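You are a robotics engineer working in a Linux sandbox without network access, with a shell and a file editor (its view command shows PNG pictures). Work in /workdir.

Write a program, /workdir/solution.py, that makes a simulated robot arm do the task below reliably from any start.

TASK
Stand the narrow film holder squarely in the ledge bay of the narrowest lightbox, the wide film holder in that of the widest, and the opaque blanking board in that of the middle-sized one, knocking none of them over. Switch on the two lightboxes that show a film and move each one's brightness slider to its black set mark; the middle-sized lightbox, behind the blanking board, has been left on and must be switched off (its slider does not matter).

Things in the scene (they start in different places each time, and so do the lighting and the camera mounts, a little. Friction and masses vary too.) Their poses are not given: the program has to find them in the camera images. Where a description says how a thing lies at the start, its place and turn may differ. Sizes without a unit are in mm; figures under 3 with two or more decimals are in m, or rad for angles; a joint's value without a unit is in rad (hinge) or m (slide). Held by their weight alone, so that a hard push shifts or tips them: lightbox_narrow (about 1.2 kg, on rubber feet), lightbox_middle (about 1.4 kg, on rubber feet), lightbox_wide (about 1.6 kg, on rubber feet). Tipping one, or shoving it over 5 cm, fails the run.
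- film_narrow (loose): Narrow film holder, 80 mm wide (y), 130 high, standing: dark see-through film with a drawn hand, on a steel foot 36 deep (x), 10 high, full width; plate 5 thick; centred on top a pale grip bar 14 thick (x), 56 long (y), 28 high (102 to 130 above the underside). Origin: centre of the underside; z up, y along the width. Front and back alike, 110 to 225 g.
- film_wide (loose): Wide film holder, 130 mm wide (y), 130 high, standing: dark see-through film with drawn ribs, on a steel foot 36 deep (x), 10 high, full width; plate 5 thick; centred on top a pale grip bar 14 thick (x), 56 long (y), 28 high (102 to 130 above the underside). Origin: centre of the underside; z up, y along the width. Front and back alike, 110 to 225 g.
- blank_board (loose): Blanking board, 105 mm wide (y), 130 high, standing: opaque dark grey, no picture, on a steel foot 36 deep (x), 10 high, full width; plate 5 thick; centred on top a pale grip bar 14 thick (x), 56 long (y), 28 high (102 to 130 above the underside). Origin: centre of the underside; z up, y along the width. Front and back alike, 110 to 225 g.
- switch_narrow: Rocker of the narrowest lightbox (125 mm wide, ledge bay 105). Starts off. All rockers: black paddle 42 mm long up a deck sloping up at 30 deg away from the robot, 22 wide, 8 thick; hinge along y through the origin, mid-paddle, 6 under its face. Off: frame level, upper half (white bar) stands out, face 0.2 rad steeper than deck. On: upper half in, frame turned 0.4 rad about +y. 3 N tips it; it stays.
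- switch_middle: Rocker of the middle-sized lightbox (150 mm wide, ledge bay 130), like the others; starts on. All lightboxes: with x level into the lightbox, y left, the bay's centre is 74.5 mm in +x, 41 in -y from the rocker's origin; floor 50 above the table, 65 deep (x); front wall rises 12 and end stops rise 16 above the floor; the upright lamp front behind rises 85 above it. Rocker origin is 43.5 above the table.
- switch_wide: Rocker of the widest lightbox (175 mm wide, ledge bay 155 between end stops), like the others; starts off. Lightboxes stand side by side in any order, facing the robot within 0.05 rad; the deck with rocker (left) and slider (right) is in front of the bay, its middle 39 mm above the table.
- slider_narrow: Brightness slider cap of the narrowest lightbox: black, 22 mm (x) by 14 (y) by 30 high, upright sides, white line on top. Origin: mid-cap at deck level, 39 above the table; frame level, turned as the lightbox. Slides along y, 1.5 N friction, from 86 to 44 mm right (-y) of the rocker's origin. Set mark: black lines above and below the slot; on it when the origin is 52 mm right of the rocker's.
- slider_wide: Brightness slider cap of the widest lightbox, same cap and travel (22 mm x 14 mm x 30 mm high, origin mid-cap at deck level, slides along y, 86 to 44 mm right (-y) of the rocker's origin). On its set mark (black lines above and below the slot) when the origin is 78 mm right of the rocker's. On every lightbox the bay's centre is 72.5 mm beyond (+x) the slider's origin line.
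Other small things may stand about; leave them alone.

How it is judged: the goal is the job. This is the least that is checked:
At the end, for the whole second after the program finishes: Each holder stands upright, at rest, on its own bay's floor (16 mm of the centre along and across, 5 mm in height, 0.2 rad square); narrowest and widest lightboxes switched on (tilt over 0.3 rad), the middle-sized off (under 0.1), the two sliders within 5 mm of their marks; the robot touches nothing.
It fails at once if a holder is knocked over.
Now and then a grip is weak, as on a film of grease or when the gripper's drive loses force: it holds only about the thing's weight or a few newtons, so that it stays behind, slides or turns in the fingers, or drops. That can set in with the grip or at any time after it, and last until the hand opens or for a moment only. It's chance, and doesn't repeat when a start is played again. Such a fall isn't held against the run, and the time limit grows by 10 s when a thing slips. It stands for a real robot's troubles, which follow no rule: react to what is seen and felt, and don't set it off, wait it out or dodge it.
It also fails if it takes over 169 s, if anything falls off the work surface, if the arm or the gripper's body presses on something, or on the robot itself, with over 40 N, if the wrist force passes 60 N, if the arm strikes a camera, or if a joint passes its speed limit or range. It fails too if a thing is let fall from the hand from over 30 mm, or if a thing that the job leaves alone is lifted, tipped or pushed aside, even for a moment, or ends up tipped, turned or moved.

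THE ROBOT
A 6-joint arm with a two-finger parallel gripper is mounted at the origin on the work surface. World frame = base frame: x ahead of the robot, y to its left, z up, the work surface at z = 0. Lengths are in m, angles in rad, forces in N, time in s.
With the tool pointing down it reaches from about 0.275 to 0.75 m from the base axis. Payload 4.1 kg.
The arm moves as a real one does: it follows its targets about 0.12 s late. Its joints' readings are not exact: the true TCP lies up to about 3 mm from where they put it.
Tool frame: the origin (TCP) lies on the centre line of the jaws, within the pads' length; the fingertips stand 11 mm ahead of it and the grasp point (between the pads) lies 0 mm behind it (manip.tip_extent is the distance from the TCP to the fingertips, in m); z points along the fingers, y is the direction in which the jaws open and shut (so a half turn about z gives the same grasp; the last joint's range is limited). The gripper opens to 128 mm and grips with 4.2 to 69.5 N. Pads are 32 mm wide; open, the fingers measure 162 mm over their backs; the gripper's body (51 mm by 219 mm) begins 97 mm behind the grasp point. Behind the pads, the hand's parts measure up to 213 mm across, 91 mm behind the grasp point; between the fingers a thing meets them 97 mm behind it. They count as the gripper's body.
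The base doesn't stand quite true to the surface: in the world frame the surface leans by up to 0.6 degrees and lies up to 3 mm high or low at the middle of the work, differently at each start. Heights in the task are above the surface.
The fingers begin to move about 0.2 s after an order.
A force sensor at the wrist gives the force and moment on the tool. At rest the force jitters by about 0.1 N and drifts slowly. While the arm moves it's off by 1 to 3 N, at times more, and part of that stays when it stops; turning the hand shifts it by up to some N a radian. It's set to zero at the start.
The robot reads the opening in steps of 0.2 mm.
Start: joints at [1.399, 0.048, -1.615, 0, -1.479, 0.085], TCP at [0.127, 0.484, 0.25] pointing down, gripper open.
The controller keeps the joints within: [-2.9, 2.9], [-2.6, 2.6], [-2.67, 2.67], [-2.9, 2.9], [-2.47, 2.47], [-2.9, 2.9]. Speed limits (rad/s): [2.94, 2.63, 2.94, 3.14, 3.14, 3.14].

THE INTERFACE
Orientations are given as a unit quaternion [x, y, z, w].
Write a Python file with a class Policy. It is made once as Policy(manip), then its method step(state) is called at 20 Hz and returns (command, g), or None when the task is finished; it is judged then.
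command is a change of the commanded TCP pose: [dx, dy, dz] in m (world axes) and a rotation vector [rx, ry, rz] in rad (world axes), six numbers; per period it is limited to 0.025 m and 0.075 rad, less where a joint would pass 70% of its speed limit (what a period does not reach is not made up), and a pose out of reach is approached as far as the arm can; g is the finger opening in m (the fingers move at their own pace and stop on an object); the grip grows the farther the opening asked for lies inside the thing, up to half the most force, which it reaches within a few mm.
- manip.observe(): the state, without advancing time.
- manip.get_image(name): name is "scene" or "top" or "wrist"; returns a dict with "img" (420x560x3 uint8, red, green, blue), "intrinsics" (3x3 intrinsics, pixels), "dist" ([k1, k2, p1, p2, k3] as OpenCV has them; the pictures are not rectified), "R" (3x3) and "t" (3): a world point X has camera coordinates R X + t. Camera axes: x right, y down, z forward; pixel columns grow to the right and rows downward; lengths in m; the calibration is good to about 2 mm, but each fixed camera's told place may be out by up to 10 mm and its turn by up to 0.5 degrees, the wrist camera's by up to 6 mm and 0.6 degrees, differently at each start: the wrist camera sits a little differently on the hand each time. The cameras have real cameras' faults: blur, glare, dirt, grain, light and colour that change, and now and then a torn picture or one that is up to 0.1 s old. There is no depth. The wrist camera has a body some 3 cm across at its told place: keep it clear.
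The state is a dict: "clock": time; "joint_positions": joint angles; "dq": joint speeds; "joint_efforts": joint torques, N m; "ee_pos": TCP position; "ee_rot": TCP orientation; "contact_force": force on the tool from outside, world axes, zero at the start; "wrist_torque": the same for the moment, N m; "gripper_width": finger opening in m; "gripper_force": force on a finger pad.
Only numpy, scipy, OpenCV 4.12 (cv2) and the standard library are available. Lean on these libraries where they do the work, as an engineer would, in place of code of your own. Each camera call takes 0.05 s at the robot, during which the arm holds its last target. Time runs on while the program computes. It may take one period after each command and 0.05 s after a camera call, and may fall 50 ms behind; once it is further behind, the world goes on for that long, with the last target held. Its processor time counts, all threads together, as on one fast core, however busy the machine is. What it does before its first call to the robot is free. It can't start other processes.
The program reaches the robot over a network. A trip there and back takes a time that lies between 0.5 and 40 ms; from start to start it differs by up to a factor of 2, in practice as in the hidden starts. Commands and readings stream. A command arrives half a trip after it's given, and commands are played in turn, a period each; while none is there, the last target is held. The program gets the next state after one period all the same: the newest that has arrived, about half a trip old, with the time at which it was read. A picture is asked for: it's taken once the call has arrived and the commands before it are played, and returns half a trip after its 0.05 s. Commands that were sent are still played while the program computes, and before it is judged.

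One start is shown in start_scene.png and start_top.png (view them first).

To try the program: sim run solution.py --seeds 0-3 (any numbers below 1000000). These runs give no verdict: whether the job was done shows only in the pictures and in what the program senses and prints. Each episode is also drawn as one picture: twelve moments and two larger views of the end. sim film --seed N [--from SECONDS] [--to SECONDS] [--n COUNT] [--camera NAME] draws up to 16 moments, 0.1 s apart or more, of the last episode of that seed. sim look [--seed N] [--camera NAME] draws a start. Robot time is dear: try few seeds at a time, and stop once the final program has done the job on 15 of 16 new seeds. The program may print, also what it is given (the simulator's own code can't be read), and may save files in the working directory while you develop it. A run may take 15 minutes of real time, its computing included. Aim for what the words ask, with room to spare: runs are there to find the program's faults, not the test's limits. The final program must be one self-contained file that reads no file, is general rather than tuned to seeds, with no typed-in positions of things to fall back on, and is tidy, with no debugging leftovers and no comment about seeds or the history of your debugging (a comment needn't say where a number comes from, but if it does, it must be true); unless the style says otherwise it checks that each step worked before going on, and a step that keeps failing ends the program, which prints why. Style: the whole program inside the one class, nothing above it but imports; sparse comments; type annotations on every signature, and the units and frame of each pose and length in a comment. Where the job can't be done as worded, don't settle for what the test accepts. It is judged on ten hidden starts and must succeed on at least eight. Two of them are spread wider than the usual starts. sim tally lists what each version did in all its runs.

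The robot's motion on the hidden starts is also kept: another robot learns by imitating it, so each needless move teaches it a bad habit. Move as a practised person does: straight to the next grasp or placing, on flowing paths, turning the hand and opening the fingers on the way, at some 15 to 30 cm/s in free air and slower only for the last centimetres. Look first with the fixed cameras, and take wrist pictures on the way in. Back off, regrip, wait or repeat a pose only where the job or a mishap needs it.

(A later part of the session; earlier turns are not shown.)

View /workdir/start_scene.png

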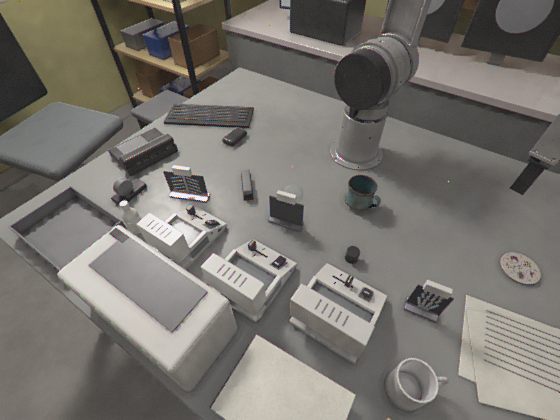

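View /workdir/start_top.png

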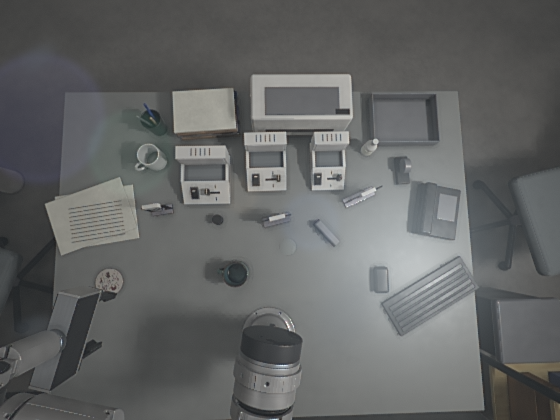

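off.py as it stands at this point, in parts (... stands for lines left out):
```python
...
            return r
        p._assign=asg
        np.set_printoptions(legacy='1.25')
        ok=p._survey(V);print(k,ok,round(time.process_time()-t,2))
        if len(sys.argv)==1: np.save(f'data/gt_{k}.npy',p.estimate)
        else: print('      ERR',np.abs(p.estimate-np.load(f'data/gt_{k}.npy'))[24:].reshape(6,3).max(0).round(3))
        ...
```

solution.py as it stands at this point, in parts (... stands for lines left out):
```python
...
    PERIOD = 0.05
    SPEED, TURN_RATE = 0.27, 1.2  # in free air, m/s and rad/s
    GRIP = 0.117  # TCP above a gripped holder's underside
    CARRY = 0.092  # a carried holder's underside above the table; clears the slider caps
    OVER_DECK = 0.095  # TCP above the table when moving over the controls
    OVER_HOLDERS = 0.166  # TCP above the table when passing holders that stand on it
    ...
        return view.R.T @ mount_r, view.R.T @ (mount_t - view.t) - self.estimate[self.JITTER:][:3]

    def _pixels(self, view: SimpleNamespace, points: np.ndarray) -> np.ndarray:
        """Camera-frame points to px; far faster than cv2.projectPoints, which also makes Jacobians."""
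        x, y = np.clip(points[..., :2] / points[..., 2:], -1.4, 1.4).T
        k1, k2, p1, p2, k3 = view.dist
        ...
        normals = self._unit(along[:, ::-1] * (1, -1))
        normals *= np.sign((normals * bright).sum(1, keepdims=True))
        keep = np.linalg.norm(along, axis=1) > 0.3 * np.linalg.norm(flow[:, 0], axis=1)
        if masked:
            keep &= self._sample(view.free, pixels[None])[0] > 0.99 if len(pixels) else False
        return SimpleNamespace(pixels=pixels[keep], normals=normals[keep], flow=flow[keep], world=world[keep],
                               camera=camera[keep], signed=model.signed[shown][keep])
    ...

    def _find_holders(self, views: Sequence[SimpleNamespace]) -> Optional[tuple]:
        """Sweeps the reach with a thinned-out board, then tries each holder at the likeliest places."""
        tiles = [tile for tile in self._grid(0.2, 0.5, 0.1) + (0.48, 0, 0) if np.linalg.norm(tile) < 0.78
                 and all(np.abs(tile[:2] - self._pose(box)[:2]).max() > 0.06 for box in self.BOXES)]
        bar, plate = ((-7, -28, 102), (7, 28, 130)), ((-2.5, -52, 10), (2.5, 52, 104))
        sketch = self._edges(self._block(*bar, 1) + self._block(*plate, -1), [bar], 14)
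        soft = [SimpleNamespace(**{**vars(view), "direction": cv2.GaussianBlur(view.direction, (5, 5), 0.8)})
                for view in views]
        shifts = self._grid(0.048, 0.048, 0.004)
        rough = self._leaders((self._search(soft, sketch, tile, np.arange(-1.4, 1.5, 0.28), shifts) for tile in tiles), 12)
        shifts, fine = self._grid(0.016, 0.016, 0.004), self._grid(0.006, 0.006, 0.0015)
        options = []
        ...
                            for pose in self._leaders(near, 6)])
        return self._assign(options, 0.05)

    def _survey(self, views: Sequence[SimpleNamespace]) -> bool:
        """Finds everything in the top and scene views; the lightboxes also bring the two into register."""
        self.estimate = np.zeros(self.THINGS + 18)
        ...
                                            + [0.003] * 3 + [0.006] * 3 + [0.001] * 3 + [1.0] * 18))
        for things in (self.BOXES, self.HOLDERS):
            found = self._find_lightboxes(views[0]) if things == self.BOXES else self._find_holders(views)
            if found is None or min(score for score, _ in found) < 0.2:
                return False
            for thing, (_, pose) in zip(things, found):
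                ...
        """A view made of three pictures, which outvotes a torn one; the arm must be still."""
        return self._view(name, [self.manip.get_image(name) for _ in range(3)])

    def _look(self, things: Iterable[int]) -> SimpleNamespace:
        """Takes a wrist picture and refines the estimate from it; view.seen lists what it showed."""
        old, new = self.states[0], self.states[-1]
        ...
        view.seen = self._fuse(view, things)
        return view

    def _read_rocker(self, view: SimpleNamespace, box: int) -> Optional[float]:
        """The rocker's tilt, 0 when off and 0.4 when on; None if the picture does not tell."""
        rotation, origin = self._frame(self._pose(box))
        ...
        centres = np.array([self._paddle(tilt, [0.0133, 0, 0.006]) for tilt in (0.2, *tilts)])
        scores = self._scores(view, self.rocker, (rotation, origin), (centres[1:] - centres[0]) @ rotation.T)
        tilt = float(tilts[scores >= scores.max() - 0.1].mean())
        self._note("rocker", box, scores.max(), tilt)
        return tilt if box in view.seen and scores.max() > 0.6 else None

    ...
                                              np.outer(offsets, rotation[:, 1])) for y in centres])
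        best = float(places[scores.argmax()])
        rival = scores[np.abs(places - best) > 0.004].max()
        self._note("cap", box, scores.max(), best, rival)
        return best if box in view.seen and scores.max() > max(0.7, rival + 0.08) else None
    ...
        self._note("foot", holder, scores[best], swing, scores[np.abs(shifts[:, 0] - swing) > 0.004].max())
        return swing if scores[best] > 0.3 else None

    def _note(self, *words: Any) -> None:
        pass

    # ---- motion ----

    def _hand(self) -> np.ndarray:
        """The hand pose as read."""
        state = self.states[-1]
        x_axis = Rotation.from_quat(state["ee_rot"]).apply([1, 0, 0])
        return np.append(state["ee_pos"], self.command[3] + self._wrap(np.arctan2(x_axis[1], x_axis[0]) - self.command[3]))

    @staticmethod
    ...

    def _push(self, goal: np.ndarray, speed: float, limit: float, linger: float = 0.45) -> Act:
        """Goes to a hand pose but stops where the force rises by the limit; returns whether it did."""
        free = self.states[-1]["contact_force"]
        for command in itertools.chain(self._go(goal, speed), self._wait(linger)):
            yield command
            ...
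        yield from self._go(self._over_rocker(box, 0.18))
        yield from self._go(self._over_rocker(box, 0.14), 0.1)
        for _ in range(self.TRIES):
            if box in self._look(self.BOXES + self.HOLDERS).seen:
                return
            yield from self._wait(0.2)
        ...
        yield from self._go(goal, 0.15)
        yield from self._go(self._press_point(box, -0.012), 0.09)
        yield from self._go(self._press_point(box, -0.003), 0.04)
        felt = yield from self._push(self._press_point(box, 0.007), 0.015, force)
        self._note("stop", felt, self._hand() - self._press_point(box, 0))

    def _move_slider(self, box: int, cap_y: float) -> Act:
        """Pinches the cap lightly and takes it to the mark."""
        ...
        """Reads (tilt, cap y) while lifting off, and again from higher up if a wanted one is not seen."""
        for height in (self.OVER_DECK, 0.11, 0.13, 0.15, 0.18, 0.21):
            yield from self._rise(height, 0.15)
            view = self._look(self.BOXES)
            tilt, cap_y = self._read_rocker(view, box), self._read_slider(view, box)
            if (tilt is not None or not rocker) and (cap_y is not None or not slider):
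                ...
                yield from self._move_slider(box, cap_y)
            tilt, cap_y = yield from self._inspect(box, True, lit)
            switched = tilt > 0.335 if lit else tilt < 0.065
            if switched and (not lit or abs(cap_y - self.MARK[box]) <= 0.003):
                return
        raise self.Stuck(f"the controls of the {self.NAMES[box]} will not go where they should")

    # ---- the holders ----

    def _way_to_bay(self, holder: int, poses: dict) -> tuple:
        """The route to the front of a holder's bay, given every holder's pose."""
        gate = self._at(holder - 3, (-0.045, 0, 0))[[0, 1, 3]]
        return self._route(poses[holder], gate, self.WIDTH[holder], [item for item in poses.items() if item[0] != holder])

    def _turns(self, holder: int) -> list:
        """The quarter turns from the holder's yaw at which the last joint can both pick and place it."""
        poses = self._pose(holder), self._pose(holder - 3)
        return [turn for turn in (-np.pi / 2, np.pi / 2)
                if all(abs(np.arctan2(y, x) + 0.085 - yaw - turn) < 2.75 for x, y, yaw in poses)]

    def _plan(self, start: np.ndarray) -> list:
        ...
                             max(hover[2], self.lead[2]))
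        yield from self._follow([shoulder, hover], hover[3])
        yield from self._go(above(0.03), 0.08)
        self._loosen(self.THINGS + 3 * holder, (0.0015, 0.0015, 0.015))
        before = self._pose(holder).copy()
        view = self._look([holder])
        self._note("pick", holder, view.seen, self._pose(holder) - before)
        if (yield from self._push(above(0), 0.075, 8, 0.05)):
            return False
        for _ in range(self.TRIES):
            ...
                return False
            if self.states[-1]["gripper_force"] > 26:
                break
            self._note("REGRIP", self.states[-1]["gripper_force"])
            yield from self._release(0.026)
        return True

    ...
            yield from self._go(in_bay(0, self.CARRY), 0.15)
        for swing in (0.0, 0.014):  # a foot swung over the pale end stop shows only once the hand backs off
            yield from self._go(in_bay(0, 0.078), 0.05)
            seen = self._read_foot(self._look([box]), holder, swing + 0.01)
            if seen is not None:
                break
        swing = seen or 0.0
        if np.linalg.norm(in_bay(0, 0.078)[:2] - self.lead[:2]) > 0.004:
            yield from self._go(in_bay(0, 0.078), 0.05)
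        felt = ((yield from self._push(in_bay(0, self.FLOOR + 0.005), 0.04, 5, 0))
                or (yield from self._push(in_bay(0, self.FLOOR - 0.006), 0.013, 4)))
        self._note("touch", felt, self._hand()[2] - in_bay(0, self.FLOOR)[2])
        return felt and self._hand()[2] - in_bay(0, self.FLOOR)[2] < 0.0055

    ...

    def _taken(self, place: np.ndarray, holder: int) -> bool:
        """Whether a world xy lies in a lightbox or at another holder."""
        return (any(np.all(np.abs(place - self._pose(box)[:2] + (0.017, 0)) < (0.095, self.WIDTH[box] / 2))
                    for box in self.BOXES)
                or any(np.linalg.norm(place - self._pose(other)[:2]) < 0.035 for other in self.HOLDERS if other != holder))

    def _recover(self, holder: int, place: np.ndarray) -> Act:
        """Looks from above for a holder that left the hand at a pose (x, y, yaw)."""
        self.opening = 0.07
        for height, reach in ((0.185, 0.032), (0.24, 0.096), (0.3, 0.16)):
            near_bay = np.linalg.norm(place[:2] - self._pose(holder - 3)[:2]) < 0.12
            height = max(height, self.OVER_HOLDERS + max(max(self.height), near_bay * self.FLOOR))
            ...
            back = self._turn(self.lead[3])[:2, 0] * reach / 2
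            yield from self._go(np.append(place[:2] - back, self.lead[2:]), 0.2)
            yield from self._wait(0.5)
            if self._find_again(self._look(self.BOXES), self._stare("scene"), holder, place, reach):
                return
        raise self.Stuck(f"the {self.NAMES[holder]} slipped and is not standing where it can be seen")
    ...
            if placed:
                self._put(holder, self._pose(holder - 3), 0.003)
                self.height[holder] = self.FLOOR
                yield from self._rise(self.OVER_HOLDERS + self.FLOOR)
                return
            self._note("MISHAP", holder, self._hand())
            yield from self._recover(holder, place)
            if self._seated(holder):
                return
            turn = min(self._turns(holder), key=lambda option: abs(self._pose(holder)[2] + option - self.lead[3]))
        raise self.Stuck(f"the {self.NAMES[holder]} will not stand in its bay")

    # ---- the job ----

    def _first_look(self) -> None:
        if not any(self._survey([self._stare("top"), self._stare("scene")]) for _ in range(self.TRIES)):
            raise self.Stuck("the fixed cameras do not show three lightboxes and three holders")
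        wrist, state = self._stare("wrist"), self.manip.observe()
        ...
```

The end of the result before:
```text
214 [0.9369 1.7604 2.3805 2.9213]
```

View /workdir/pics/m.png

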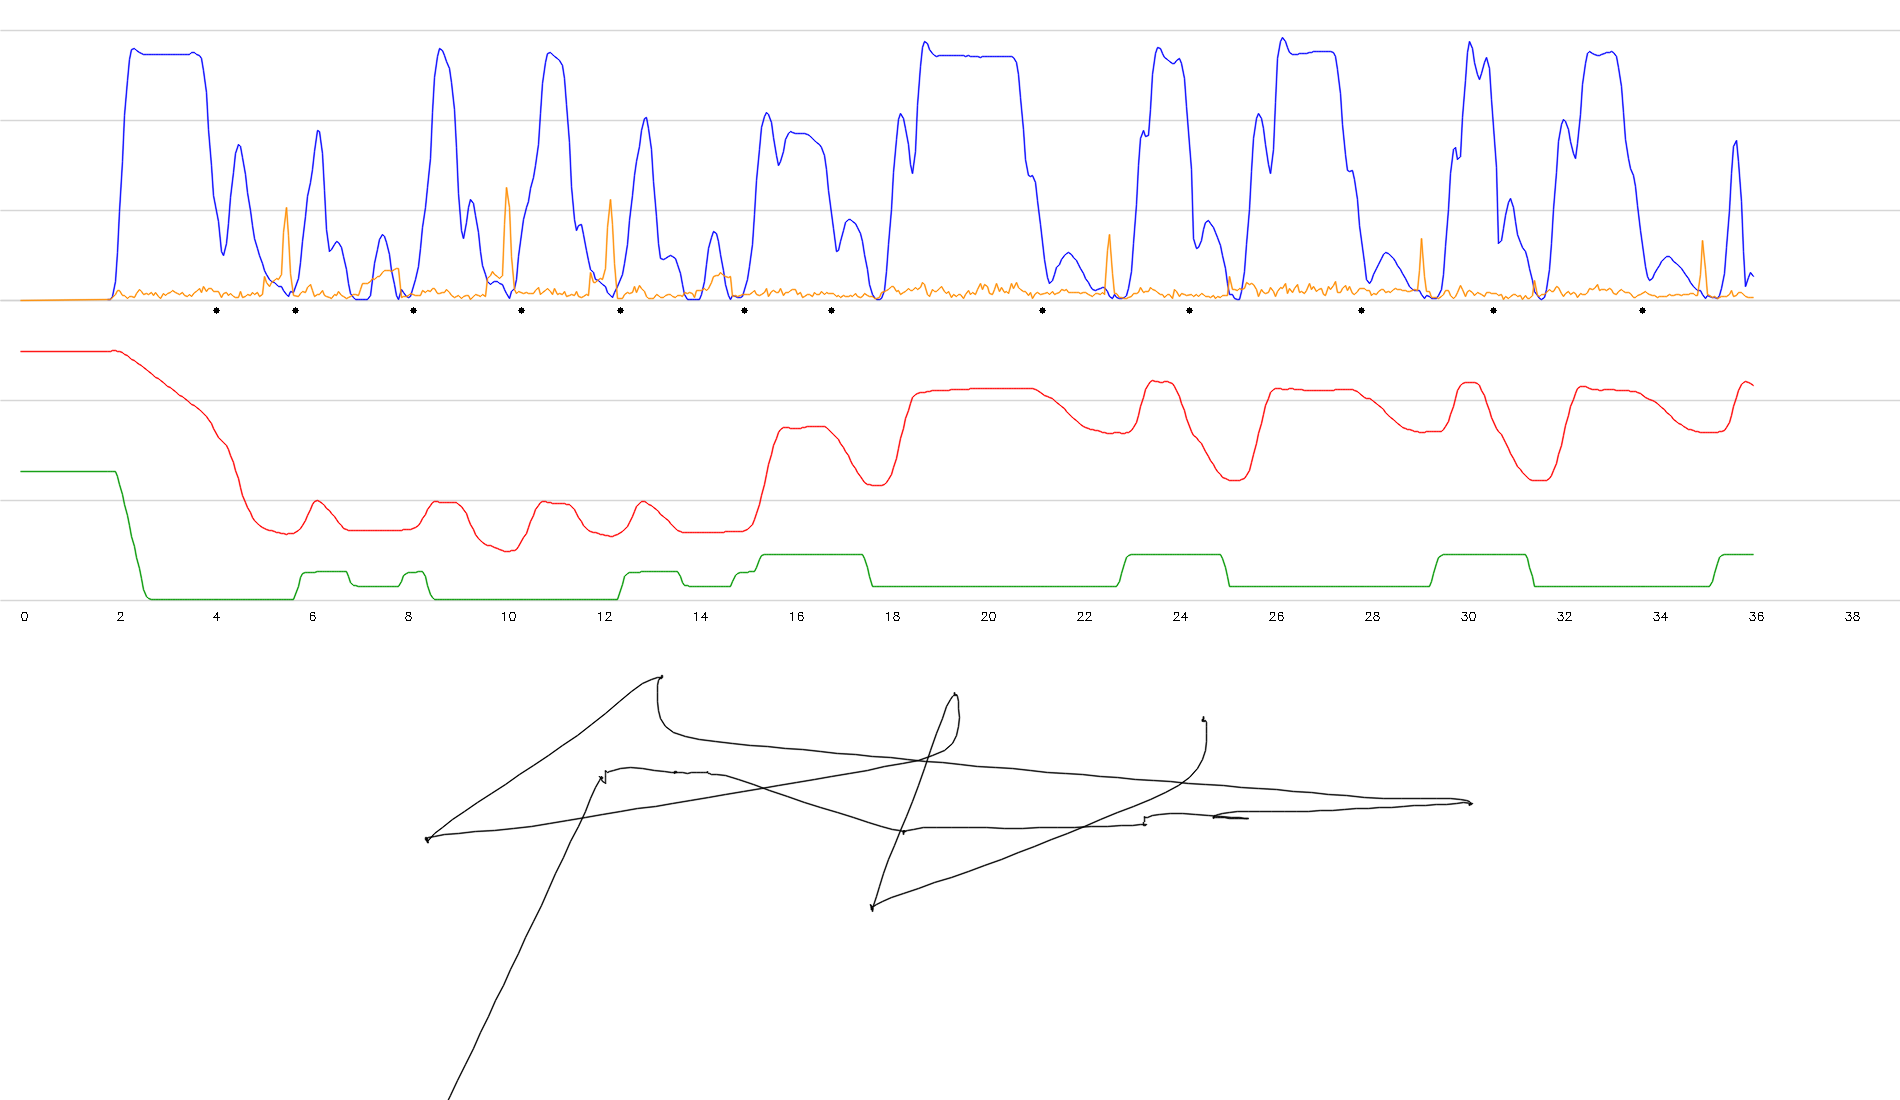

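```bash
cd /workdir; python3 - <<'E'
s=open('part_init.py').read()
s=s.replace("CARRY = 0.092  # a carried holder's underside above the table; clears the slider caps","CARRY = 0.095  # a carried holder's underside above the table; clears the slider caps even if it slides")
open('part_init.py','w').write(s)
s=open('part_vis.py').read()
s=s.replace("def _survey(self, views: Sequence[SimpleNamespace]) -> bool:","def _survey(self, views: Sequence[SimpleNamespace], least: float = 0.44) -> bool:").replace(", least: float = 0.44",", least: float")
s=s.replace("for score, _ in found) < 0.2:","for score, _ in found) < least:")
s=s.replace("self._grid(0.2, 0.5, 0.1) + (0.48, 0, 0) if np.linalg.norm(tile) < 0.78","self._grid(0.2, 0.6, 0.1) + (0.48, 0, 0) if np.linalg.norm(tile) < 0.79")
s=s.replace('''        shifts = self._grid(0.048, 0.048, 0.004)
        rough = self._leaders((self._search(soft, sketch, tile, np.arange(-1.4, 1.5, 0.28), shifts) for tile in tiles), 12)''','''        shifts, yaws = self._grid(0.048, 0.048, 0.004), np.arange(-1.4, 1.5, 0.28)
        rough = self._leaders((self._search(soft, sketch, tile, yaws, shifts) for tile in tiles), 12)''')
s=s.replace("            keep &= self._sample(view.free, pixels[None])[0] > 0.99 if len(pixels) else False","            keep &= self._sample(view.free, pixels[None])[0] > 0.99").replace("        if masked:\n","        if masked and len(pixels):\n")
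s=s.replace('"""Camera-frame points to px; far faster than cv2.projectPoints, which also makes Jacobians."""','"""Camera-frame points to px, without the Jacobians that cv2.projectPoints always computes."""')
open('part_vis.py','w').write(s)
s=open('part_act.py').read()
a=s.index('    def _look(');b=s.index('    def _read_rocker')
s=s[:a]+'''    def _look(self, target: int, others: Iterable[int] = ()) -> SimpleNamespace:
        """Takes a wrist picture and refines the estimate from it; view.seen lists what it showed."""
        old, new = self.states[0], self.states[-1]
        velocity = (new["ee_pos"] - old["ee_pos"]) / max(new["clock"] - old["clock"], self.PERIOD)
        shot = self.manip.get_image("wrist")
        view = self._wrist_view(shot, (new["gripper_width"], self.manip.observe()["gripper_width"]), velocity)
        # The joints' errors vary from place to place, so the closest look must count most.
        at = self.THINGS + 3 * target
        self._loosen(at, (0.0007, 0.0007, 0.002) if target in self.BOXES else (0.0015, 0.0015, 0.015))
        view.seen = self._fuse(view, {target, *others})
        if target in self.BOXES and target not in view.seen:
            self._loosen(at, (0.004, 0.004, 0.02))
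            view.seen += self._fuse(view, [target])
        return view

'''+s[b:]
s=s.replace("self._look(self.BOXES + self.HOLDERS)","self._look(box, self.BOXES + self.HOLDERS)").replace("view = self._look(self.BOXES)","view = self._look(box, self.BOXES)").replace("self._look([box])","self._look(box)")
s=s.replace('''        self._loosen(self.THINGS + 3 * holder, (0.0015, 0.0015, 0.015))
        before = self._pose(holder).copy()
        view = self._look([holder])
        self._note("pick", holder, view.seen, self._pose(holder) - before)
''','''        self._look(holder)
''')
s=s.replace('''            if self._find_again(self._look(self.BOXES), self._stare("scene"), holder, place, reach):''','''            wrist = self._wrist_view(self.manip.get_image("wrist"), [self.opening], np.zeros(3))
            if self._find_again(wrist, self._stare("scene"), holder, place, reach):''')
s=s.replace("(0.3, 0.16))","(0.28, 0.16))")
s=s.replace('free = self.states[-1]["contact_force"]','free = np.mean([state["contact_force"] for state in self.states], axis=0)')
s=s.replace('''        felt = ((yield from self._push(in_bay(0, self.FLOOR + 0.005), 0.04, 5, 0))
                or (yield from self._push(in_bay(0, self.FLOOR - 0.006), 0.013, 4)))
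''','''        if (yield from self._push(in_bay(0, self.FLOOR + 0.005), 0.04, 6, 0)):
            yield from self._wait(0.25)  # met something early: let the force ease, then feel for it slowly
        felt = yield from self._push(in_bay(0, self.FLOOR - 0.006), 0.013, 5)
''')
s=s.replace('''        felt = yield from self._push(self._press_point(box, 0.007), 0.015, force)
        self._note("stop", felt, self._hand() - self._press_point(box, 0))
''','''        yield from self._push(self._press_point(box, 0.007), 0.015, force)
''')
s=s.replace('''        if not any(self._survey([self._stare("top"), self._stare("scene")]) for _ in range(self.TRIES)):''','''        if not any(self._survey([self._stare("top"), self._stare("scene")], least) for least in (0.45, 0.4, 0.33)):''')
s=s.replace('''            if switched and (not lit or abs(cap_y - self.MARK[box]) <= 0.003):
''','''            if switched and (not lit or abs(cap_y - self.MARK[box]) <= 0.003):
                slider = f", slider {1000 * (cap_y - self.MARK[box]):+.1f} mm from its mark" if lit else ""
                print(f"{self.NAMES[box]}: rocker at {tilt:.2f} rad{slider}")
''')
s=s.replace('''                yield from self._rise(self.OVER_HOLDERS + self.FLOOR)
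                return
''','''                yield from self._rise(self.OVER_HOLDERS + self.FLOOR)
                print(f"{self.NAMES[holder]}: set down on its bay's floor")
                return
            print(f"{self.NAMES[holder]}: not felt on its bay's floor, looking for it")
''')
s=s.replace('''            if self._seated(holder):
''','''            if self._seated(holder):
                print(f"{self.NAMES[holder]}: seen standing in its bay")
''')
s=s.replace('''            self._note("REGRIP", self.states[-1]["gripper_force"])
''','''            print(f"{self.NAMES[holder]}: the grip is weak, gripping again")
''')
s=s.replace('''        x_axis = Rotation.from_quat(state["ee_rot"]).apply([1, 0, 0])
        return np.append(state["ee_pos"], self.command[3] + self._wrap(np.arctan2(x_axis[1], x_axis[0]) - self.command[3]))''','''        x, y, _ = Rotation.from_quat(state["ee_rot"]).apply([1, 0, 0])
        return np.append(state["ee_pos"], self.command[3] + self._wrap(np.arctan2(y, x) - self.command[3]))''')
s=s.replace('''        return self._route(poses[holder], gate, self.WIDTH[holder], [item for item in poses.items() if item[0] != holder])''','''        others = [(other, pose) for other, pose in poses.items() if other != holder]
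        return self._route(poses[holder], gate, self.WIDTH[holder], others)''')
s=s.replace('''        return (any(np.all(np.abs(place - self._pose(box)[:2] + (0.017, 0)) < (0.095, self.WIDTH[box] / 2))
                    for box in self.BOXES)
                or any(np.linalg.norm(place - self._pose(other)[:2]) < 0.035 for other in self.HOLDERS if other != holder))''','''        in_box = (np.all(np.abs(place - self._at(box, (-0.017, 0, 0))[:2]) < (0.095, self.WIDTH[box] / 2))
                  for box in self.BOXES)
        at_other = (np.linalg.norm(place - self._pose(other)[:2]) < 0.035 for other in self.HOLDERS if other != holder)
        return any(in_box) or any(at_other)''')
s=s.replace("                if all(abs(np.arctan2(y, x) + 0.085 - yaw - turn) < 2.75 for x, y, yaw in poses)]","                if all(abs(np.arctan2(y, x) + 0.085 - yaw - turn) < 2.75 for x, y, yaw in poses)]")
s=s.replace('''    def _note(self, *words: Any) -> None:
        pass

''','')
open('part_act.py','w').write(s)
s=open('off.py').read();s=s.replace("p._survey(V)","p._survey(V,.4)");open('off.py','w').write(s)
E
cat > mk.sh <<'E'
cat part_head.py part_init.py part_vis.py part_act.py > /tmp/all.py; grep -v 'self._note(' /tmp/all.py > solution.py; cat /tmp/all.py devtail.py > dev.py
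E
sh mk.sh; awk 'length>120{print FILENAME": "FNR}' solution.py; wc -l solution.py; sed -n '1,68p;385,900p' solution.py
```

```text
889 solution.py
import itertools
from collections import deque
from types import SimpleNamespace
from typing import Any, Generator, Iterable, Optional, Sequence

import cv2
import numpy as np
from scipy.spatial.transform import Rotation


class Policy:
    """Sets the lightboxes' controls from left to right, then stands each holder in its bay.

    Lengths are in m, angles in rad, forces in N, times in s, unless marked mm or px.
    A hand pose is (x, y, z, yaw) of the TCP in the world frame, tool pointing down, yaw the
    heading of the tool's x axis. A thing's pose is (x, y, yaw) in the world frame, on the table.
    Lightbox frame: origin on the table under the bay's centre, x into the box, y left, z up.
    Holder frame: origin at the centre of the underside, y along the width, z up.
    """

    Act = Generator[tuple, None, Any]

    NAMES = ("narrow lightbox", "middle lightbox", "wide lightbox",
             "narrow film holder", "blanking board", "wide film holder")
    BOXES, HOLDERS = (0, 1, 2), (3, 4, 5)  # holder k + 3 belongs in lightbox k
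    WIDTH = (0.125, 0.150, 0.175, 0.080, 0.105, 0.130)
    WANT_ON = (True, False, True)
    MARK = (-0.011, -0.024, -0.037)  # y of the set marks, lightbox frame
    ROCKER = np.array([-0.0745, 0.041, 0.0435])  # hinge, lightbox frame
    SLIDER_X, FLOOR = -0.0725, 0.050  # the slot's x and the bay floor's z, lightbox frame

    # Where each part starts in the estimate: the table's height and two slopes, each camera's
    # shift and turn (camera frame), one picture's own shift (world frame), the things' poses.
    TABLE, CAMERA, JITTER, THINGS = 0, {"top": 3, "scene": 9, "wrist": 15}, 21, 24

    PERIOD = 0.05
    SPEED, TURN_RATE = 0.27, 1.2  # in free air, m/s and rad/s
    GRIP = 0.117  # TCP above a gripped holder's underside
    CARRY = 0.095  # a carried holder's underside above the table; clears the slider caps even if it slides
    OVER_DECK = 0.095  # TCP above the table when moving over the controls
    OVER_HOLDERS = 0.166  # TCP above the table when passing holders that stand on it
    TRIES = 4

    class Stuck(Exception):
        """A step keeps failing."""

    def __init__(self, manip: Any) -> None:
        cv2.setNumThreads(1)
        self.manip = manip
        self.models = [self._lightbox_model(k) for k in self.BOXES] + [self._holder_model(k) for k in self.HOLDERS]
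        self.rocker, self.cap = self._rocker_model(), self._cap_model()
        self.foot, self.fingers = self._foot_model(), self._finger_model()
        self.estimate, self.covariance = np.zeros(self.THINGS + 18), np.eye(self.THINGS + 18)
        self.height = [0.0] * 6  # of each thing's origin above the table
        self.mount = (np.eye(3), np.zeros(3))  # tool frame to wrist-camera frame, as told
        self.states: deque = deque(maxlen=4)
        # The command is a moving average of a lead pose that runs along straight legs.
        self.blend = np.hanning(11)[1:-1] / np.hanning(11).sum()
        self.trail: deque = deque(maxlen=len(self.blend))
        self.lead, self.command, self.opening = np.zeros(4), np.zeros(4), 0.128
        self.job = self._job()

    def step(self, state: dict) -> Optional[tuple]:
        self.states.append(state)
        try:
            return next(self.job, None)
        except self.Stuck as reason:
            print(f"Giving up: {reason}")

    def _search(self, views: Sequence[SimpleNamespace], model: SimpleNamespace, centre: np.ndarray,
                yaws: Iterable[float], shifts: np.ndarray, height: float = 0.0) -> tuple:
        """The best (score, pose) of a model near a world place."""
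        found = []
        for yaw in yaws:
            frame = self._frame(np.array([centre[0], centre[1], yaw]), height)
            scores = np.mean([self._scores(view, model, frame, shifts) for view in views], axis=0)
            found.append((scores.max(), np.append(centre[:2] + shifts[scores.argmax(), :2], yaw)))
        return max(found, key=lambda item: item[0])

    @staticmethod
    def _leaders(found: Iterable[tuple], count: int) -> list:
        """The poses of the best-scoring finds, leaving out repeats of a place."""
        poses = []
        for _, pose in sorted(found, key=lambda item: -item[0]):
            if all(np.linalg.norm(pose[:2] - other[:2]) > 0.025 for other in poses):
                poses.append(pose)
        return poses[:count]

    def _assign(self, options: Sequence[list], apart: float) -> Optional[tuple]:
        """One (score, pose) from each list, so that all stand apart and the total score is highest."""
        valid = [trio for trio in itertools.product(*options)
                 if all(np.linalg.norm(a[1][:2] - b[1][:2]) > apart for a, b in itertools.combinations(trio, 2))]
        return max(valid, key=lambda trio: sum(score for score, _ in trio), default=None)

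    def _find_lightboxes(self, top: SimpleNamespace) -> Optional[tuple]:
        tiles = self._grid(0.1, 0.4, 0.1) + (0.63, 0, 0)
        shifts, fine = self._grid(0.048, 0.048, 0.004), self._grid(0.004, 0.004, 0.001)
        options = []
        for model in self.models[:3]:
            rough = self._leaders((self._search([top], model, tile, [0.0], shifts) for tile in tiles), 5)
            options.append([self._search([top], model, pose, (-0.04, 0.0, 0.04), fine) for pose in rough])
        return self._assign(options, 0.12)

    def _find_holders(self, views: Sequence[SimpleNamespace]) -> Optional[tuple]:
        """Sweeps the reach with a thinned-out board, then tries each holder at the likeliest places."""
        tiles = [tile for tile in self._grid(0.2, 0.6, 0.1) + (0.48, 0, 0) if np.linalg.norm(tile) < 0.79
                 and all(np.abs(tile[:2] - self._pose(box)[:2]).max() > 0.06 for box in self.BOXES)]
        bar, plate = ((-7, -28, 102), (7, 28, 130)), ((-2.5, -52, 10), (2.5, 52, 104))
        sketch = self._edges(self._block(*bar, 1) + self._block(*plate, -1), [bar], 14)
        soft = [SimpleNamespace(**{**vars(view), "direction": cv2.GaussianBlur(view.direction, (5, 5), 0.8)})
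                for view in views]
        shifts, yaws = self._grid(0.048, 0.048, 0.004), np.arange(-1.4, 1.5, 0.28)
        rough = self._leaders((self._search(soft, sketch, tile, yaws, shifts) for tile in tiles), 12)
        shifts, fine = self._grid(0.016, 0.016, 0.004), self._grid(0.006, 0.006, 0.0015)
        options = []
        for model in self.models[3:]:
            near = [self._search(soft, model, pose, pose[2] + np.arange(-0.3, 0.31, 0.15), shifts) for pose in rough]
            options.append([self._search(views, model, pose, pose[2] + np.arange(-0.1, 0.11, 0.05), fine)
                            for pose in self._leaders(near, 6)])
        return self._assign(options, 0.05)

    def _survey(self, views: Sequence[SimpleNamespace], least: float) -> bool:
        """Finds everything in the top and scene views; the lightboxes also bring the two into register."""
        self.estimate = np.zeros(self.THINGS + 18)
        self.covariance = np.diag(np.square([0.002, 0.006, 0.006] + ([0.006] * 3 + [0.005] * 3) * 2
                                            + [0.003] * 3 + [0.006] * 3 + [0.001] * 3 + [1.0] * 18))
        for things in (self.BOXES, self.HOLDERS):
            found = self._find_lightboxes(views[0]) if things == self.BOXES else self._find_holders(views)
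            if found is None or min(score for score, _ in found) < least:
                return False
            for thing, (_, pose) in zip(things, found):
                self._put(thing, pose, 0.03 if things == self.BOXES else 0.01)
            for view in views:
                self._fuse(view, things)
        return True

    def _sight_fingers(self, view: SimpleNamespace) -> bool:
        """Finds how the wrist camera sits on the hand from where it shows the open fingers."""
        shifts = np.vstack([self._grid(0.011, 0.011, 0.0005) + (0, 0, z) for z in np.arange(-0.009, 0.0091, 0.0015)])
        scores = self._scores(view, self.fingers, self._hand_frame(view), shifts @ view.R)
        if scores.max() < 0.6:
            return False
        self.estimate[self.CAMERA["wrist"]:][:3] += shifts[scores.argmax()]
        return bool(self._fuse(view, [None]))

    # ---- looking ----

    def _stare(self, name: str) -> SimpleNamespace:
        """A view made of three pictures, which outvotes a torn one; the arm must be still."""
        return self._view(name, [self.manip.get_image(name) for _ in range(3)])

    def _look(self, target: int, others: Iterable[int] = ()) -> SimpleNamespace:
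        """Takes a wrist picture and refines the estimate from it; view.seen lists what it showed."""
        old, new = self.states[0], self.states[-1]
        velocity = (new["ee_pos"] - old["ee_pos"]) / max(new["clock"] - old["clock"], self.PERIOD)
        shot = self.manip.get_image("wrist")
        view = self._wrist_view(shot, (new["gripper_width"], self.manip.observe()["gripper_width"]), velocity)
        # The joints' errors vary from place to place, so the closest look must count most.
        at = self.THINGS + 3 * target
        self._loosen(at, (0.0007, 0.0007, 0.002) if target in self.BOXES else (0.0015, 0.0015, 0.015))
        view.seen = self._fuse(view, {target, *others})
        if target in self.BOXES and target not in view.seen:
            self._loosen(at, (0.004, 0.004, 0.02))
            view.seen += self._fuse(view, [target])
        return view

    def _read_rocker(self, view: SimpleNamespace, box: int) -> Optional[float]:
        """The rocker's tilt, 0 when off and 0.4 when on; None if the picture does not tell."""
        rotation, origin = self._frame(self._pose(box))
        tilts = np.arange(-0.1, 0.505, 0.01)
        centres = np.array([self._paddle(tilt, [0.0133, 0, 0.006]) for tilt in (0.2, *tilts)])
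        scores = self._scores(view, self.rocker, (rotation, origin), (centres[1:] - centres[0]) @ rotation.T)
        tilt = float(tilts[scores >= scores.max() - 0.1].mean())
        return tilt if box in view.seen and scores.max() > 0.6 else None

    def _read_slider(self, view: SimpleNamespace, box: int) -> Optional[float]:
        """The cap's y in the lightbox frame; None if the picture does not tell."""
        rotation, origin = self._frame(self._pose(box))
        centres, offsets = np.array([-0.042, -0.030, -0.018, -0.006]), np.arange(-0.006, 0.0059, 0.0004)
        places = (centres[:, None] + offsets).ravel()
        scores = np.concatenate([self._scores(view, self.cap, (rotation, origin + y * rotation[:, 1]),
                                              np.outer(offsets, rotation[:, 1])) for y in centres])
        best = float(places[scores.argmax()])
        rival = scores[np.abs(places - best) > 0.004].max()
        return best if box in view.seen and scores.max() > max(0.7, rival + 0.08) else None

    def _read_foot(self, view: SimpleNamespace, holder: int, most: float) -> Optional[float]:
        """How far a held holder's foot has swung along the tool's x axis, up to most; None if not seen."""
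        rotation, origin = self._hand_frame(view)
        shifts = self._grid(0.03, 0.001, 0.0005)
        shifts = shifts[shifts[:, 0] < most]
        origin = origin + rotation[:, 0] * self.WIDTH[holder] / 2
        scores = self._scores(view, self.foot, (rotation, origin), shifts @ rotation.T)
        straight = np.abs(shifts[:, 0]) < 0.0045
        best = np.argmax(scores + 0.1 * straight)
        swing = 0.0 if straight[best] else float(shifts[best, 0])
        return swing if scores[best] > 0.3 else None

    # ---- motion ----

    def _hand(self) -> np.ndarray:
        """The hand pose as read."""
        state = self.states[-1]
        x, y, _ = Rotation.from_quat(state["ee_rot"]).apply([1, 0, 0])
        return np.append(state["ee_pos"], self.command[3] + self._wrap(np.arctan2(y, x) - self.command[3]))

    @staticmethod
    def _wrap(angle: float, period: float = 2 * np.pi) -> float:
        return (angle + period / 2) % period - period / 2

    def _at(self, thing: int, point: Sequence[float], turn: float = 0.0) -> np.ndarray:
        """The hand pose at a point of a thing's frame, turned from the thing's yaw."""
        rotation, origin = self._frame(self._pose(thing), self.height[thing])
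        return np.append(rotation @ point + origin, self._pose(thing)[2] + turn)

    def _halt(self, pose: np.ndarray) -> None:
        """Drops the rest of the motion and holds a hand pose."""
        self.lead = pose.copy()
        self.trail.extend([self.lead] * len(self.blend))

    def _wait(self, seconds: float) -> Act:
        """Lets the command catch up with the lead."""
        for _ in range(round(seconds / self.PERIOD)):
            self.trail.append(self.lead)
            change = self.blend @ np.array(self.trail) - self.command
            change /= max(1, np.linalg.norm(change[:3]) / 0.02, abs(change[3]) / 0.07)
            self.command = self.command + change
            yield np.insert(change, 3, (0, 0)), self.opening

    def _go(self, goal: np.ndarray, speed: float = SPEED) -> Act:
        """Runs the lead to a hand pose; the arm, some 0.3 s behind, flows on into the next leg."""
        change = goal - self.lead
        steps = round(max(np.linalg.norm(change[:3]) / speed, abs(change[3]) / self.TURN_RATE) / self.PERIOD)
        for pose in np.linspace(self.lead, goal, max(steps, 1) + 1)[1:]:
            self.lead = pose
            yield from self._wait(self.PERIOD)

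    def _follow(self, points: Sequence[np.ndarray], yaw: float) -> Act:
        """Passes through world points, turning evenly to a yaw on the way."""
        path = np.array([self.lead[:3]] + [point[:3] for point in points])
        done = np.cumsum(np.linalg.norm(np.diff(path, axis=0), axis=1) + 1e-6)
        for point, turned in zip(path[1:], self.lead[3] + (yaw - self.lead[3]) * done / done[-1]):
            yield from self._go(np.append(point, turned))

    def _push(self, goal: np.ndarray, speed: float, limit: float, linger: float = 0.45) -> Act:
        """Goes to a hand pose but stops where the force rises by the limit; returns whether it did."""
        free = np.mean([state["contact_force"] for state in self.states], axis=0)
        for command in itertools.chain(self._go(goal, speed), self._wait(linger)):
            yield command
            if np.linalg.norm(self.states[-1]["contact_force"] - free) > limit:
                self._halt(self._hand())
                return True
        return False

    def _rise(self, height: float, speed: float = 0.2) -> Act:
        """Lifts the TCP straight up to at least a height above the table."""
        lift = self._table(self.lead) + height - self.lead[2]
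        if lift > 0.002:
            yield from self._go(self.lead + (0, 0, lift, 0), speed)

    def _squeeze(self, opening: float) -> Act:
        """Closes the fingers until they stop; returns the opening they stopped at."""
        self.opening = opening
        yield from self._wait(0.3)
< truncated lines 266-310 >
...= (self._paddle(angle, [along, 0, 0.006]) for angle in (0.4 - tilt, tilt))
        stroke = self._unit(self._unit(end - start) + (0, 0, -0.5))
        return self._at(box, end + depth * stroke + (-0.014, 0, self.manip.tip_extent))

    def _over_rocker(self, box: int, height: float) -> np.ndarray:
        pose = self._press_point(box, -0.012)
        pose[2] = self._table(pose) + height
        return pose

    def _arrive(self, box: int) -> Act:
        """Comes over the first rocker from the start, clear of the holders, and looks on the way down."""
        self.opening = 0.0
        yield from self._go(self._over_rocker(box, 0.18))
        yield from self._go(self._over_rocker(box, 0.14), 0.1)
        for _ in range(self.TRIES):
            if box in self._look(box, self.BOXES + self.HOLDERS).seen:
                return
            yield from self._wait(0.2)
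        raise self.Stuck(f"the wrist camera does not show the {self.NAMES[box]}")

    def _press_rocker(self, box: int, force: float) -> Act:
        """Tips the paddle until its stop is felt; friction would leave it half way."""
        self.opening = 0.0
        goal = self._over_rocker(box, self.OVER_DECK)
        if np.linalg.norm(goal[:2] - self.lead[:2]) > 0.03:
            holders = [(holder, self._pose(holder)) for holder in self.HOLDERS]
            corner = self._route(self.lead[[0, 1, 3]], goal[[0, 1, 3]], 0.05, holders)[1]
            if corner is None:
                yield from self._rise(self.OVER_HOLDERS)
                yield from self._go(self._over_rocker(box, self.OVER_HOLDERS))
            else:
                yield from self._follow([np.append(corner, goal[2]), goal], goal[3])
        yield from self._go(goal, 0.15)
        yield from self._go(self._press_point(box, -0.012), 0.09)
        yield from self._go(self._press_point(box, -0.003), 0.04)
        yield from self._push(self._press_point(box, 0.007), 0.015, force)

    def _move_slider(self, box: int, cap_y: float) -> Act:
        """Pinches the cap lightly and takes it to the mark."""
        def pinch(y: float, height: float = 0.068) -> np.ndarray:
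            return self._at(box, (self.SLIDER_X, y, height))

        self.opening = 0.028
        yield from self._go(pinch(cap_y, self.OVER_DECK), 0.2)
        blocked = yield from self._push(pinch(cap_y), 0.055, 8, 0.1)
        if not blocked and (yield from self._squeeze(0.0136)) < 0.017:
            play = 0.0008 * np.sign(self.MARK[box] - cap_y)  # the cap trails the hand a little
            yield from self._push(pinch(self.MARK[box] + play), 0.07, 20, 0.3)
        yield from self._release(0.028)

    def _inspect(self, box: int, rocker: bool, slider: bool) -> Act:
        """Reads (tilt, cap y) while lifting off, and again from higher up if a wanted one is not seen."""
        for height in (self.OVER_DECK, 0.11, 0.13, 0.15, 0.18, 0.21):
            yield from self._rise(height, 0.15)
            view = self._look(box, self.BOXES)
            tilt, cap_y = self._read_rocker(view, box), self._read_slider(view, box)
            if (tilt is not None or not rocker) and (cap_y is not None or not slider):
                return tilt, cap_y
            yield from self._wait(0.2)
        raise self.Stuck(f"cannot see the controls of the {self.NAMES[box]}")

    def _set_controls(self, box: int) -> Act:
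        lit, switched, cap_y = self.WANT_ON[box], False, self.MARK[box]
        for attempt in range(self.TRIES):
            if not switched:
                yield from self._press_rocker(box, 11 + 3 * attempt)
                self.opening = 0.028 * lit
            if lit and attempt == 0:
                _, cap_y = yield from self._inspect(box, False, True)
            if lit and abs(cap_y - self.MARK[box]) > 0.003:
                yield from self._rise(self.OVER_DECK)
                yield from self._move_slider(box, cap_y)
            tilt, cap_y = yield from self._inspect(box, True, lit)
            switched = tilt > 0.335 if lit else tilt < 0.065
            if switched and (not lit or abs(cap_y - self.MARK[box]) <= 0.003):
                slider = f", slider {1000 * (cap_y - self.MARK[box]):+.1f} mm from its mark" if lit else ""
                print(f"{self.NAMES[box]}: rocker at {tilt:.2f} rad{slider}")
                return
        raise self.Stuck(f"the controls of the {self.NAMES[box]} will not go where they should")

    # ---- the holders ----

    def _way_to_bay(self, holder: int, poses: dict) -> tuple:
        """The route to the front of a holder's bay, given every holder's pose."""
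        gate = self._at(holder - 3, (-0.045, 0, 0))[[0, 1, 3]]
        others = [(other, pose) for other, pose in poses.items() if other != holder]
        return self._route(poses[holder], gate, self.WIDTH[holder], others)

    def _turns(self, holder: int) -> list:
        """The quarter turns from the holder's yaw at which the last joint can both pick and place it."""
        poses = self._pose(holder), self._pose(holder - 3)
        return [turn for turn in (-np.pi / 2, np.pi / 2)
                if all(abs(np.arctan2(y, x) + 0.085 - yaw - turn) < 2.75 for x, y, yaw in poses)]

    def _plan(self, start: np.ndarray) -> list:
        """The quickest order of (holder, hand turn) from a hand pose."""
        plans = []
        for order in itertools.permutations(self.HOLDERS):
            poses, carrying = {holder: self._pose(holder) for holder in self.HOLDERS}, 0.0
            for holder in order:
                carrying += self._way_to_bay(holder, poses)[0] / self.SPEED
                poses[holder] = self._pose(holder - 3)
            for turns in itertools.product(*map(self._turns, order)):
                hand, seconds = start, carrying
                for holder, turn in zip(order, turns):
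                    change = self._at(holder, (0, 0, 0), turn) - hand
                    seconds += np.hypot(np.linalg.norm(change[:2]) / self.SPEED, change[3] / self.TURN_RATE)
                    hand = self._at(holder - 3, (0, 0, 0), turn)
                plans.append((seconds, list(zip(order, turns))))
        return min(plans)[1]

    def _pick(self, holder: int, turn: float) -> Act:
        """Grips the bar across its thickness; returns whether it is between the pads."""
        def above(gap: float) -> np.ndarray:
            return self._at(holder, (0, 0, self.GRIP + gap), turn)

        self.opening = 0.046
        hover = above(0.055)
        away = self.lead[:2] - hover[:2]
        if np.linalg.norm(away) > 0.02:
            yield from self._rise(self.OVER_HOLDERS + max(self.height))
        shoulder = np.append(hover[:2] + self._unit(away) * min(0.06, np.linalg.norm(away) / 2),
                             max(hover[2], self.lead[2]))
        yield from self._follow([shoulder, hover], hover[3])
        yield from self._go(above(0.03), 0.08)
        self._look(holder)
        if (yield from self._push(above(0), 0.075, 8, 0.05)):
            return False
        for _ in range(self.TRIES):
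            if not 0.012 < (yield from self._squeeze(0.0)) < 0.017:
                return False
            if self.states[-1]["gripper_force"] > 26:
                break
            print(f"{self.NAMES[holder]}: the grip is weak, gripping again")
            yield from self._release(0.026)
        return True

    def _carry(self, holder: int, turn: float) -> Act:
        """Takes the gripped holder to its bay and lowers it; returns whether the floor was felt where it should be."""
        def in_bay(x: float, height: float) -> np.ndarray:
            return self._at(box, (x, -swing * np.sign(turn), height + self.GRIP), turn)

        box, swing = holder - 3, 0.0
        if self.height[holder]:
            yield from self._rise(0.078 + self.GRIP)
        else:
            corner = self._way_to_bay(holder, {other: self._pose(other) for other in self.HOLDERS})[1]
            gate = in_bay(-0.045, 0.21 if corner is None else self.CARRY)
            yield from self._rise(gate[2] - self._table(gate), 0.18)
            yield from self._follow([gate] if corner is None else [np.append(corner, gate[2]), gate], gate[3])
            yield from self._go(in_bay(-0.045 if corner is None else 0, self.CARRY), 0.15)
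            yield from self._go(in_bay(0, self.CARRY), 0.15)
        for swing in (0.0, 0.014):  # a foot swung over the pale end stop shows only once the hand backs off
            yield from self._go(in_bay(0, 0.078), 0.05)
            seen = self._read_foot(self._look(box), holder, swing + 0.01)
            if seen is not None:
                break
        swing = seen or 0.0
        if np.linalg.norm(in_bay(0, 0.078)[:2] - self.lead[:2]) > 0.004:
            yield from self._go(in_bay(0, 0.078), 0.05)
        if (yield from self._push(in_bay(0, self.FLOOR + 0.005), 0.04, 6, 0)):
            yield from self._wait(0.25)  # met something early: let the force ease, then feel for it slowly
        felt = yield from self._push(in_bay(0, self.FLOOR - 0.006), 0.013, 5)
        return felt and self._hand()[2] - in_bay(0, self.FLOOR)[2] < 0.0055

    def _while_held(self, action: Act) -> Act:
        """Runs an action and returns its result, but stops at once if the fingers close on nothing."""
        while self.states[-1]["gripper_width"] > 0.011:
            try:
                yield next(action)
            except StopIteration as end:
                return end.value
        self._halt(self.command + (0, 0, max(0.0, self._hand()[2] - self.command[2]), 0))
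        return False

    def _find_again(self, wrist: SimpleNamespace, scene: SimpleNamespace, holder: int, place: np.ndarray,
                    reach: float) -> bool:
        """Searches around a pose for the holder standing on the table or in its bay, and notes where it is."""
        def search(centre: np.ndarray, turns: np.ndarray, shifts: np.ndarray, height: float) -> tuple:
            views = [wrist] if height else [wrist, scene]  # the lamp hides the bay from the scene camera
            score, pose = self._search(views, self.models[holder], centre, centre[2] + turns, shifts, height)
            return score + 0.1 * np.exp(-np.sum(np.square((pose - place)[:2] / 0.02))), pose, height

        wide, fine, bay = self._grid(0.016, 0.016, 0.002), self._grid(0.004, 0.004, 0.001), self._pose(holder - 3)
        found = [search(np.append(tile[:2], place[2]), np.arange(-0.75, 0.8, 0.15), wide, 0.0)
                 for tile in place + self._grid(reach, reach, 0.032) if not self._taken(tile[:2], holder)]
        if np.linalg.norm(place[:2] - bay[:2]) < reach + 0.03:
            found.append(search(bay, np.arange(-0.3, 0.31, 0.1), wide, self.FLOOR))
        found = [search(pose, np.arange(-0.075, 0.08, 0.025), fine, height)
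                 for _, pose, height in sorted(found, key=lambda item: -item[0])[:4]]
        score, pose, height = max(found, key=lambda item: item[0], default=(0.0, place, 0.0))
        if score < 0.43:
            return False
        self._put(holder, np.append(pose[:2], self._wrap(pose[2], np.pi)), 0.003)
        self.height[holder] = height
        return True

    def _taken(self, place: np.ndarray, holder: int) -> bool:
        """Whether a world xy lies in a lightbox or at another holder."""
        in_box = (np.all(np.abs(place - self._at(box, (-0.017, 0, 0))[:2]) < (0.095, self.WIDTH[box] / 2))
                  for box in self.BOXES)
        at_other = (np.linalg.norm(place - self._pose(other)[:2]) < 0.035 for other in self.HOLDERS if other != holder)
        return any(in_box) or any(at_other)

    def _recover(self, holder: int, place: np.ndarray) -> Act:
        """Looks from above for a holder that left the hand at a pose (x, y, yaw)."""
        self.opening = 0.07
        for height, reach in ((0.185, 0.032), (0.24, 0.096), (0.28, 0.16)):
            near_bay = np.linalg.norm(place[:2] - self._pose(holder - 3)[:2]) < 0.12
            height = max(height, self.OVER_HOLDERS + max(max(self.height), near_bay * self.FLOOR))
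            yield from self._rise(height)
            back = self._turn(self.lead[3])[:2, 0] * reach / 2
            yield from self._go(np.append(place[:2] - back, self.lead[2:]), 0.2)
            yield from self._wait(0.5)
            wrist = self._wrist_view(self.manip.get_image("wrist"), [self.opening], np.zeros(3))
            if self._find_again(wrist, self._stare("scene"), holder, place, reach):
                return
        raise self.Stuck(f"the {self.NAMES[holder]} slipped and is not standing where it can be seen")

    def _seated(self, holder: int) -> bool:
        offset = self._pose(holder) - self._pose(holder - 3)
        return self.height[holder] > 0 and np.abs(offset[:2]).max() < 0.011 and abs(offset[2]) < 0.12

    def _shelve(self, holder: int, turn: float) -> Act:
        for _ in range(self.TRIES + 2):
            placed = (yield from self._pick(holder, turn)) and (yield from self._while_held(self._carry(holder, turn)))
            place = self._hand()[[0, 1, 3]] - (0, 0, turn)
            yield from self._release(0.046)
            if placed:
                self._put(holder, self._pose(holder - 3), 0.003)
                self.height[holder] = self.FLOOR
                yield from self._rise(self.OVER_HOLDERS + self.FLOOR)
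                print(f"{self.NAMES[holder]}: set down on its bay's floor")
                return
            print(f"{self.NAMES[holder]}: not felt on its bay's floor, looking for it")
            yield from self._recover(holder, place)
            if self._seated(holder):
                print(f"{self.NAMES[holder]}: seen standing in its bay")
                return
            turn = min(self._turns(holder), key=lambda option: abs(self._pose(holder)[2] + option - self.lead[3]))
        raise self.Stuck(f"the {self.NAMES[holder]} will not stand in its bay")

    # ---- the job ----

    def _first_look(self) -> None:
        if not any(self._survey([self._stare("top"), self._stare("scene")], least) for least in (0.45, 0.4, 0.33)):
            raise self.Stuck("the fixed cameras do not show three lightboxes and three holders")
        wrist, state = self._stare("wrist"), self.manip.observe()
        self.mount = wrist.R @ Rotation.from_quat(state["ee_rot"]).as_matrix(), wrist.R @ state["ee_pos"] + wrist.t
        if not (self._sight_fingers(wrist) or self._sight_fingers(self._stare("wrist"))):
            raise self.Stuck("the wrist camera does not show the fingers")
        self.states.append(state)
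        self.command = self._hand()
        self._halt(self.command)

    def _job(self) -> Act:
        self._first_look()
        boxes = sorted(self.BOXES, key=lambda box: -self._pose(box)[1])
        plan = self._plan(self._over_rocker(boxes[-1], self.OVER_DECK))
        yield from self._arrive(boxes[0])
        for box in boxes:
            yield from self._set_controls(box)
        for holder, turn in plan:
            yield from self._shelve(holder, turn)
        yield from self._wait(0.6)
```

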